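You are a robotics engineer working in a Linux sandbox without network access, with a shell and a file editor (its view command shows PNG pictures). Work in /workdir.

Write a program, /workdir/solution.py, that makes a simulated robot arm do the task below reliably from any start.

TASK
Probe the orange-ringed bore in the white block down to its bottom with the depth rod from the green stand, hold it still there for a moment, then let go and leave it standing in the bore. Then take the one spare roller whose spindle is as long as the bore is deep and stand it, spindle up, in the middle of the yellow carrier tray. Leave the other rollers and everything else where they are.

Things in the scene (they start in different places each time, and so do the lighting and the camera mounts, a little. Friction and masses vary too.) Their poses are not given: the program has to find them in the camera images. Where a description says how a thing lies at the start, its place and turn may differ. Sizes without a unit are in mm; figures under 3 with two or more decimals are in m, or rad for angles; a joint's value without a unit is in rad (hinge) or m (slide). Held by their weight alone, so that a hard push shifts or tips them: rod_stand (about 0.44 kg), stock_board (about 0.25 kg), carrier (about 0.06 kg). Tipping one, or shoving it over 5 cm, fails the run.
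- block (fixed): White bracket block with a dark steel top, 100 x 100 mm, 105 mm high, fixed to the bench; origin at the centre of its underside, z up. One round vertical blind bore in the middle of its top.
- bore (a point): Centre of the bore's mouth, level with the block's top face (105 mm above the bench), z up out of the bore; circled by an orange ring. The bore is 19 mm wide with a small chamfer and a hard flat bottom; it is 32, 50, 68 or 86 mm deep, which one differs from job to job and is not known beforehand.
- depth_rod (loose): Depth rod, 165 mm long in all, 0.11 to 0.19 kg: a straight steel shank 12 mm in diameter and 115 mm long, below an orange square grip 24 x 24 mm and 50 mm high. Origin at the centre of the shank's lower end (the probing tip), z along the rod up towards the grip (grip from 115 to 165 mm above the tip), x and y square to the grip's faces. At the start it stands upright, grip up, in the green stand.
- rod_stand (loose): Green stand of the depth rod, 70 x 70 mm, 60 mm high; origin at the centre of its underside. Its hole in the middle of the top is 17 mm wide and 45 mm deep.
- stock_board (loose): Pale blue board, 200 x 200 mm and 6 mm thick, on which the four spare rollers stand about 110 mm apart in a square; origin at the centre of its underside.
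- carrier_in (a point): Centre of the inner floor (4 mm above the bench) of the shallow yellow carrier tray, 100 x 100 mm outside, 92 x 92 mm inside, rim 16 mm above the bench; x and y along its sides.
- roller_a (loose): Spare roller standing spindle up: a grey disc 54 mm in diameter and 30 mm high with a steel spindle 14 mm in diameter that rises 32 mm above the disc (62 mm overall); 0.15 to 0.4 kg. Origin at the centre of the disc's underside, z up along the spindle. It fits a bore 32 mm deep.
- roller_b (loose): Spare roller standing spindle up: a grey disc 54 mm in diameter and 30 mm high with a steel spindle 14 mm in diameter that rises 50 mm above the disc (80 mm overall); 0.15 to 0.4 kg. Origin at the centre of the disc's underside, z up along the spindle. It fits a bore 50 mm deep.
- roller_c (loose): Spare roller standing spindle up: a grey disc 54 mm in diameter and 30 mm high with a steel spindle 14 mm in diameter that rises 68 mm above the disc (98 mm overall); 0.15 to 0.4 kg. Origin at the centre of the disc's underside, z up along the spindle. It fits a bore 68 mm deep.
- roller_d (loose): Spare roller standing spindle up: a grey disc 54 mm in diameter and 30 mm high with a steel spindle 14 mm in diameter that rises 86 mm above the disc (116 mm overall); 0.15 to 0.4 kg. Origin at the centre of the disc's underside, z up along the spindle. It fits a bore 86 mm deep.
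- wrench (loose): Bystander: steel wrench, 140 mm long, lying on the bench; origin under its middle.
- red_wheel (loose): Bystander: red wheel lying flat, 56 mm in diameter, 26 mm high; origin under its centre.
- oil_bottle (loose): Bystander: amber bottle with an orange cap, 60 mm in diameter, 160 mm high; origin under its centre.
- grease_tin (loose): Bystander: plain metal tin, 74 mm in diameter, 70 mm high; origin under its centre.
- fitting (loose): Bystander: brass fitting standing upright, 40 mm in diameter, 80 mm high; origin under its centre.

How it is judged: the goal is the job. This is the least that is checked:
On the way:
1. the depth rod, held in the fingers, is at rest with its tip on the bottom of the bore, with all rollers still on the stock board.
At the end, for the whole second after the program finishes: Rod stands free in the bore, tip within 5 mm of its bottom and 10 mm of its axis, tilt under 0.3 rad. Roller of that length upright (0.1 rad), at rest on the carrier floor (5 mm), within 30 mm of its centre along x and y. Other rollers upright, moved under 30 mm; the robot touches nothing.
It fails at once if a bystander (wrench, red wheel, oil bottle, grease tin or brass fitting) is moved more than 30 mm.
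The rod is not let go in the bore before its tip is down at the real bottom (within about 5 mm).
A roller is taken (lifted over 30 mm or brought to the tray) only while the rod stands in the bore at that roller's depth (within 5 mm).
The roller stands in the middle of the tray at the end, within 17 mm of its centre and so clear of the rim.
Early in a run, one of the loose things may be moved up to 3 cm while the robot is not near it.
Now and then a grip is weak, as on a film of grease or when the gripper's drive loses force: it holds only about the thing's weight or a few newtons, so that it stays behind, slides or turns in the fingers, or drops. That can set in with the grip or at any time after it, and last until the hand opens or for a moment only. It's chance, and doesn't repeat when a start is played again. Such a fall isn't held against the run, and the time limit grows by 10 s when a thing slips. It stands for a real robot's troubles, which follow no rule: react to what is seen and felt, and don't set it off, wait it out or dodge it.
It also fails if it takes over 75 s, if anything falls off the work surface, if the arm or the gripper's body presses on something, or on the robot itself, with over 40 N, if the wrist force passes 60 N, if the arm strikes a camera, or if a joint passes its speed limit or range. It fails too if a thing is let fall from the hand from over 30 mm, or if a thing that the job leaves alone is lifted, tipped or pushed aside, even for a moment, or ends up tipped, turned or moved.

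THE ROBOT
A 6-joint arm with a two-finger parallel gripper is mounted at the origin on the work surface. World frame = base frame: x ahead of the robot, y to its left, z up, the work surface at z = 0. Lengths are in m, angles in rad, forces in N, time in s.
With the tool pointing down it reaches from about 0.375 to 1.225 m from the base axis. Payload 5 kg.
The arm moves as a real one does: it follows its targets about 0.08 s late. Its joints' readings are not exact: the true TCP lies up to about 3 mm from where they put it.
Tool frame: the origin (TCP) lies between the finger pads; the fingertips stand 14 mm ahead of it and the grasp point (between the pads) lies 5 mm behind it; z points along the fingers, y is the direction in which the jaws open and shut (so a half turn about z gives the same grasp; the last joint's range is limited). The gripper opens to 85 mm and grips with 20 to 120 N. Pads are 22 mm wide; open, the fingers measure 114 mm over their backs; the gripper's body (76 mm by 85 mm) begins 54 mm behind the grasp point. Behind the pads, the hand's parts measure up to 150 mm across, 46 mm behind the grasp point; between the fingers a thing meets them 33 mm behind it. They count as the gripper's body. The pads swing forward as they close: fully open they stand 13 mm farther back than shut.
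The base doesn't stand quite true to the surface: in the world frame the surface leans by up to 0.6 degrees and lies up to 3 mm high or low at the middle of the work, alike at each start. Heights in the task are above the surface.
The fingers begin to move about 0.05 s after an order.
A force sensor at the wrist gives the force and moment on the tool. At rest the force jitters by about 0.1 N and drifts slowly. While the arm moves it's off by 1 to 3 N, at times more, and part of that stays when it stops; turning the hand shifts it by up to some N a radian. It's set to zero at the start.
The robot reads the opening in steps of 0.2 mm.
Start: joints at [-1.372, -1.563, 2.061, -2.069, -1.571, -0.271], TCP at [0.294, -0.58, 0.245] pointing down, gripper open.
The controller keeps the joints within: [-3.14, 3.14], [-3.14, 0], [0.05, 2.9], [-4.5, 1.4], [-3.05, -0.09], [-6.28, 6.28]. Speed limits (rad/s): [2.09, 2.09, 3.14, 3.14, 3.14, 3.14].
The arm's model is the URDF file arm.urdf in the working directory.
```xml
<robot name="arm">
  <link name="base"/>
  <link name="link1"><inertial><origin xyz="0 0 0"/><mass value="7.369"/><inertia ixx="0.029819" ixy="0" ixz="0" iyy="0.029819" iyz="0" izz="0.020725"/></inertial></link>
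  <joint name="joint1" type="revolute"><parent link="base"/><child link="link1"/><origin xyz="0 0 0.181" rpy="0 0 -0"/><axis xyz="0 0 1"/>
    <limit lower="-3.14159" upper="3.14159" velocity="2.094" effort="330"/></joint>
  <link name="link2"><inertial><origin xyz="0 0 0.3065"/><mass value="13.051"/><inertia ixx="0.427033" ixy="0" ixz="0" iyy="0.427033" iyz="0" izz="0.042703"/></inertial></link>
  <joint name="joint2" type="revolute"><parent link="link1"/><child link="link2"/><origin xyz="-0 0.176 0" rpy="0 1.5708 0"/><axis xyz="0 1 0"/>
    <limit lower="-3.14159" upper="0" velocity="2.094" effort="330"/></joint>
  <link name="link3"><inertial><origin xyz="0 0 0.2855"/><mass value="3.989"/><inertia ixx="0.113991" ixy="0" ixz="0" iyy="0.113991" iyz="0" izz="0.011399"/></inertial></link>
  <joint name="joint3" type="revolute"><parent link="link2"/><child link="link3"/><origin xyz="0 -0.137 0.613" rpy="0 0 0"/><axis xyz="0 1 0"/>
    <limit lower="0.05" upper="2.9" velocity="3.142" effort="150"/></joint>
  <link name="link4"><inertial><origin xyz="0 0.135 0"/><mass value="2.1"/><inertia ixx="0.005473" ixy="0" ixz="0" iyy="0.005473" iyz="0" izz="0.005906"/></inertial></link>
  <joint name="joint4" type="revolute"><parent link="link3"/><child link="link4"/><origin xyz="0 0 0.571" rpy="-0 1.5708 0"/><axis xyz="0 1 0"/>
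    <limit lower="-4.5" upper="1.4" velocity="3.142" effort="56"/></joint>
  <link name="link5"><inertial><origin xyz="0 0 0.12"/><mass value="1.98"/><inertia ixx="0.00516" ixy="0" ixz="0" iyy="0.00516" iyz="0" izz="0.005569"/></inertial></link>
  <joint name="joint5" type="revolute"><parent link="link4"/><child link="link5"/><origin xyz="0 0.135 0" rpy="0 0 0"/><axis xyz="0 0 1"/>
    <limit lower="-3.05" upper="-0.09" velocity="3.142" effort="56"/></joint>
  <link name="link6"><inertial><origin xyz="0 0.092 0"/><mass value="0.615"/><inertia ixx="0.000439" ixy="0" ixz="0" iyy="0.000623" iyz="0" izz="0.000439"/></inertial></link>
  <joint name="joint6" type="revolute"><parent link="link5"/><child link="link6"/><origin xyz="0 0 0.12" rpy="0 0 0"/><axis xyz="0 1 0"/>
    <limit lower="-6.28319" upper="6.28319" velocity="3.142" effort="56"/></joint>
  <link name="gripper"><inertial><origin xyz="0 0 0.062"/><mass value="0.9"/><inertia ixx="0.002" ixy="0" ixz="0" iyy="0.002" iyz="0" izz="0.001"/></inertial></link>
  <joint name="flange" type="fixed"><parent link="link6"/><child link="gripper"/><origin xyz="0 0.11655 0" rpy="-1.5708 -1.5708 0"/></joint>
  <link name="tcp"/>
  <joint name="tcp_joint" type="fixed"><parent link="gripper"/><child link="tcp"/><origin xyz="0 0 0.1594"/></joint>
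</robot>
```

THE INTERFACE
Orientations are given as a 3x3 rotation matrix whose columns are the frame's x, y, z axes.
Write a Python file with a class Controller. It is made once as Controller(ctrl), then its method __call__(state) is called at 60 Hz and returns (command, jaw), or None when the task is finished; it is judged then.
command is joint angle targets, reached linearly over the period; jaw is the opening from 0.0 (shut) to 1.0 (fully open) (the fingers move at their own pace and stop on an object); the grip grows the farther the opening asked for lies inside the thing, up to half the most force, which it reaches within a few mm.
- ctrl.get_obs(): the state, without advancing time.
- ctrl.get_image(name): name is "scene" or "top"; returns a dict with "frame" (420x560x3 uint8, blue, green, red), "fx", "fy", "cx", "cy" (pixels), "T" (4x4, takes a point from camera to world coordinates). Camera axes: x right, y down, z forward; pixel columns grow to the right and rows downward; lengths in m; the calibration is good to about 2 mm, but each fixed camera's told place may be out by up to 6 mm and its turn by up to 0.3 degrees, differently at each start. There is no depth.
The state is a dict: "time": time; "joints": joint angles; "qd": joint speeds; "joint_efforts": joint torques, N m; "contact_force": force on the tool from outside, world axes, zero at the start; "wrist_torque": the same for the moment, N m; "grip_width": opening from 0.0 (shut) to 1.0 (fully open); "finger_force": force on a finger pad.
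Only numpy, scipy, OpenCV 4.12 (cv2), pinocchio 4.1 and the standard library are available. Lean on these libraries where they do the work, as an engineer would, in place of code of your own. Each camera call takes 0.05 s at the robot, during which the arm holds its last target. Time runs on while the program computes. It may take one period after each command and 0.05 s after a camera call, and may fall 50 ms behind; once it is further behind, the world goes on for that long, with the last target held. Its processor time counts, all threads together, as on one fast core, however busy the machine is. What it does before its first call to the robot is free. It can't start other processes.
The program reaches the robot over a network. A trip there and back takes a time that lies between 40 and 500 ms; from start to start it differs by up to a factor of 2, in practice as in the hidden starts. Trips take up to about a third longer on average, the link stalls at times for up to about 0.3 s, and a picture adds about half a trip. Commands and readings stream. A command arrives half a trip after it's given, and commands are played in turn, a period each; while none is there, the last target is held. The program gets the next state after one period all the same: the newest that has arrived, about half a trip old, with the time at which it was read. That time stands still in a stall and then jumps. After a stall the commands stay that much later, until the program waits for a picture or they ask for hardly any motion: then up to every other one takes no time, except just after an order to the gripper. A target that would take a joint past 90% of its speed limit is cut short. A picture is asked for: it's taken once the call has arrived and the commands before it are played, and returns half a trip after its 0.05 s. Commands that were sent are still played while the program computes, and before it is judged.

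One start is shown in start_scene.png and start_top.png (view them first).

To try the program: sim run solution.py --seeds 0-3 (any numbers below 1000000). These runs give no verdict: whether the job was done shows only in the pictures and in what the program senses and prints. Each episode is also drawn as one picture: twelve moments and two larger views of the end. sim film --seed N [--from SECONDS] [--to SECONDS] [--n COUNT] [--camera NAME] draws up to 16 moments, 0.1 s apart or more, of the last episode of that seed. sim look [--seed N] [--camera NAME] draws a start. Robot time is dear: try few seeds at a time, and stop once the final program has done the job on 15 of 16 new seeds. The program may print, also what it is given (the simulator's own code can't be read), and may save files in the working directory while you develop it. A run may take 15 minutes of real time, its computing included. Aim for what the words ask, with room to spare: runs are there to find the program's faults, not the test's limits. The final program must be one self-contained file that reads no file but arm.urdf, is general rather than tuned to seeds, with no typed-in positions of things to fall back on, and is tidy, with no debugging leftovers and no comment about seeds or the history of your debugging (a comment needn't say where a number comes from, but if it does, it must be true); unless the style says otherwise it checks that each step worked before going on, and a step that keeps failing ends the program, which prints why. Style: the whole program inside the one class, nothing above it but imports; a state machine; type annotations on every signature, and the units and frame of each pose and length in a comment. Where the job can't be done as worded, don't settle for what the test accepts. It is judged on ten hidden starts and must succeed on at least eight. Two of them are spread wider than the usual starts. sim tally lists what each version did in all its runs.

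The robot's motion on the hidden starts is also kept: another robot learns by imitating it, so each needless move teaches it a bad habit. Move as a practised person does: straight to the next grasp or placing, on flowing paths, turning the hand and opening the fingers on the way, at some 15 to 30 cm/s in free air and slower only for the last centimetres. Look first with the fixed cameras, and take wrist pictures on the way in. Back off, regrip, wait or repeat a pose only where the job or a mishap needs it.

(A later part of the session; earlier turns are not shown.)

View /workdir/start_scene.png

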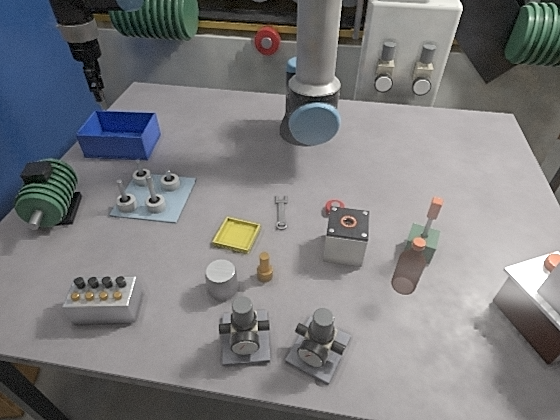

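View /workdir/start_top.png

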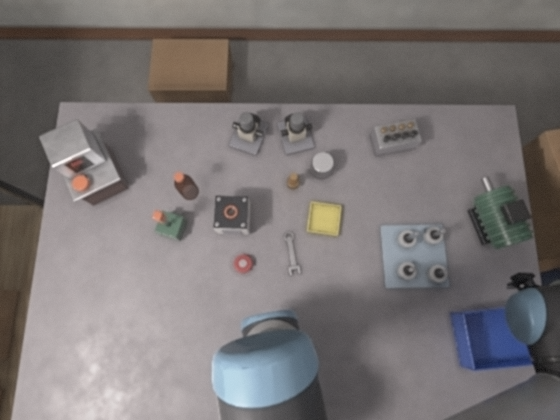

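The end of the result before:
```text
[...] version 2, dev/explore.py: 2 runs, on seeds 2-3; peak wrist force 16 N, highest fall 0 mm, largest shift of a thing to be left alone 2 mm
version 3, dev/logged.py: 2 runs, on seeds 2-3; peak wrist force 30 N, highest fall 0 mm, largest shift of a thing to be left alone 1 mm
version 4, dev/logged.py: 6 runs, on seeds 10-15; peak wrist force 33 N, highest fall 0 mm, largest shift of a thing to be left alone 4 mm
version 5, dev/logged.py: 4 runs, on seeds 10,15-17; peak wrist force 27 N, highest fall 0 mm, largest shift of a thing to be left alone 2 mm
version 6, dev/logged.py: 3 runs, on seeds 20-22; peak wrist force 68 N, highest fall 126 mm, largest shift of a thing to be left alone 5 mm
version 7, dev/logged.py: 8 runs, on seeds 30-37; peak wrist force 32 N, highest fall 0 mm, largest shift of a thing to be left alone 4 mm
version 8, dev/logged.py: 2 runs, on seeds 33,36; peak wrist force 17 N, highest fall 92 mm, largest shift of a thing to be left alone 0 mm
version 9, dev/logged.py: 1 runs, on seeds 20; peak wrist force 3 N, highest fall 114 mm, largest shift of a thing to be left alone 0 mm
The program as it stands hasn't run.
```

```bash
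cd /workdir && sed -n 1038,1052p solution.py; ls data | head -50; cat dev/replay.py; cat dev/stats.py
```

```text
    def _fit_held_grip(self, view: View, tool: pin.SE3) -> tuple[np.ndarray, float]:
        """Offset (m, world axes) of the grip from its place in the hand at a tool pose (m, world
        frame), and the fit's quality. Seen from aside, the nearer finger hides part of it."""
        aside = tool.rotation[:, 1] @ view.ray(view.project(tool.translation))
        in_front = self._fingers(tool)[int(aside < 0)::2] if abs(aside) > 0.15 else []
        return self._fit_grip(view, tool * self.held, -0.045, 0.018, in_front)

    def _find_things(self, scene: View, top: View) -> bool:
        """Locate the bore, the rod, the tray, the rollers and the bottle; False if one is missing."""
        views, disc_level = (scene, top), self.BOARD_HEIGHT + self.DISC_HEIGHT
        self.bore[2] = self.BLOCK_HEIGHT
        for shift in self.shifts.values():
            shift[:] = 0.0
        hubs = [self._hub_score(view, disc_level) * self._mean(self._plan(view, 0.015, "blue"), 0.035, 0.05)
                for view in views]
cap_1799219629006280494.pkl
cap_1799219629112833743.pkl
cap_1799219629573541003.pkl
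cap_1799219629956937973.pkl
ex_1799219881901540457.pkl
ex_1799219886328180076.pkl
looks.pkl
pts.pkl
rollers.pkl
run_1799221662467028972.pkl
run_1799221704933966772.pkl
run_1799221936176274343.pkl
run_1799221946658369059.pkl
run_1799221956240260553.pkl
run_1799221956409997047.pkl
run_1799221992226661941.pkl
run_1799222005028176495.pkl
run_1799222258660252563.pkl
run_1799222261616111563.pkl
run_1799222263158234219.pkl
run_1799222263428249869.pkl
run_1799222495579734058.pkl
run_1799222529301202095.pkl
run_1799222721720053906.pkl
run_1799222725021771478.pkl
run_1799222728299544226.pkl
run_1799222734037037422.pkl
run_1799222771285087875.pkl
run_1799222772468254318.pkl
run_1799222774631227970.pkl
run_1799222805011115204.pkl
run_1799222967728676167.pkl
run_1799223002904732786.pkl
run_1799223031452193918.pkl
import sys,pickle,glob,cv2,numpy as np,time
sys.path.insert(0,'.')
from solution import Controller
np.set_printoptions(precision=1,suppress=True,linewidth=200)
def load(d,i):
    c=Controller(None); sh=d['shots'][i]; c.__dict__.update(pickle.loads(sh['vars'])); c.reading=sh['reading']
    c.empty={x['name']:c.View(x['name'],x['shot'],c.shifts[x['name']]) for x in d['shots'] if x['state']=='survey'}
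    return c,c.View(sh['name'],sh['shot'],c.shifts[sh['name']])
def draw(v,parts,ctr,w=31,h=41,k=6):
    uv=np.round(v.project(ctr)); im=cv2.resize(cv2.getRectSubPix(np.clip(v.image*150,0,255).astype(np.uint8),(w,h),tuple(uv)),None,fx=k,fy=k,interpolation=cv2.INTER_CUBIC)
    for p in parts: cv2.polylines(im,[cv2.convexHull(np.round((v.project(p)-uv+[w/2,h/2])*k-.5).astype(np.int32))],True,(255,0,255),1)
    return im
if __name__=='__main__':
  rows=[]
  for f in sorted(glob.glob('data/run_*'))[-int(sys.argv[1]):]:
    d=pickle.load(open(f,'rb')); row=[]; seen=set()
    for i,sh in enumerate(d['shots']):
        if sh['state'] in seen or sh['state'] not in('reach_rod','aim','gauge'): continue
        seen.add(sh['state']); c,v=load(d,i); o=c._fit; t=time.process_time()
        def spy(views,shape,*a,**k):
            r=o(views,shape,*a,**k); parts=shape(r[0]); print(f[-8:-4],sh['state'],shape.__qualname__.split('.')[1],r[0]*1e3,round(r[1],2)); 
            if 'calib' not in shape.__qualname__: row.extend([draw(v,parts,parts[1 if 'grip' in shape.__qualname__ else 0].mean(0)),draw(v,[],parts[1 if 'grip' in shape.__qualname__ else 0].mean(0))])
            return r
        c._fit=spy
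        if sh['state']=='reach_rod': c._calibrate(v); c._refind_standing_rod(v)
        if sh['state']=='aim': h=c.held.copy(); c._measure_held_rod(v); print('   held change',(c.held.translation-h.translation)*1e3)
        if sh['state']=='gauge': rod=c._measured_pose()*c.held; c._fit_grip(v,rod,-.024,.018); print('   felt',(c.bore-rod.translation)*1e3)
    rows.append(np.hstack(row+[row[0]*0]*(10-len(row))))
  cv2.imwrite('pics/t.png',np.vstack(rows))
import sys,pickle,glob,numpy as np
np.set_printoptions(precision=1,suppress=True,linewidth=200)
for f in sorted(glob.glob('data/run_*'))[-int(sys.argv[1]):]:
    d=pickle.load(open(f,'rb')); log=d['log']; S=np.array([l[0] for l in log]); F=np.array([l[1]['contact_force'] for l in log]); tip=np.array([(l[3]@l[5])[:3,3] for l in log])*1e3
    o=f[-8:-4]
    for st in('grip_rod','grip_roller'):
        i=np.where(S==st)[0]
        if len(i): o+=f' {st} F{F[i[-1]+3 if i[-1]+3<len(F) else -1]-F[i[0]]} w{log[i[-1]][1]["grip_width"]*85:.1f}'
    i=np.where(S=='probe')[0]
    if len(i)>30: o+=f' | side {np.median(F[i[-70:-30],:2],0)-F[i[0],:2]} peak {F[i,2].max():.0f} stand {pickle.loads([s for s in d["shots"] if s["state"]=="aim"][0]["vars"])["stand"][:2]*1e3} tip {tip[i[-1]]}'
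    i=np.where(S=='set_down')[0]
    if len(i)>30: j=np.where(S=='grip_roller')[0][-1]; o+=f' | from {tip[j,:2]} set {tip[i[-12]]} peak {F[i,2].max():.0f}'
    V=pickle.loads(d['shots'][-1]['vars']); x=[x for x in d['fits'] if x[1]=='_fit_roller'][-1]; o+=f' end {(x[4]-V["tray"][:2])*1e3}'
    print(o)
```

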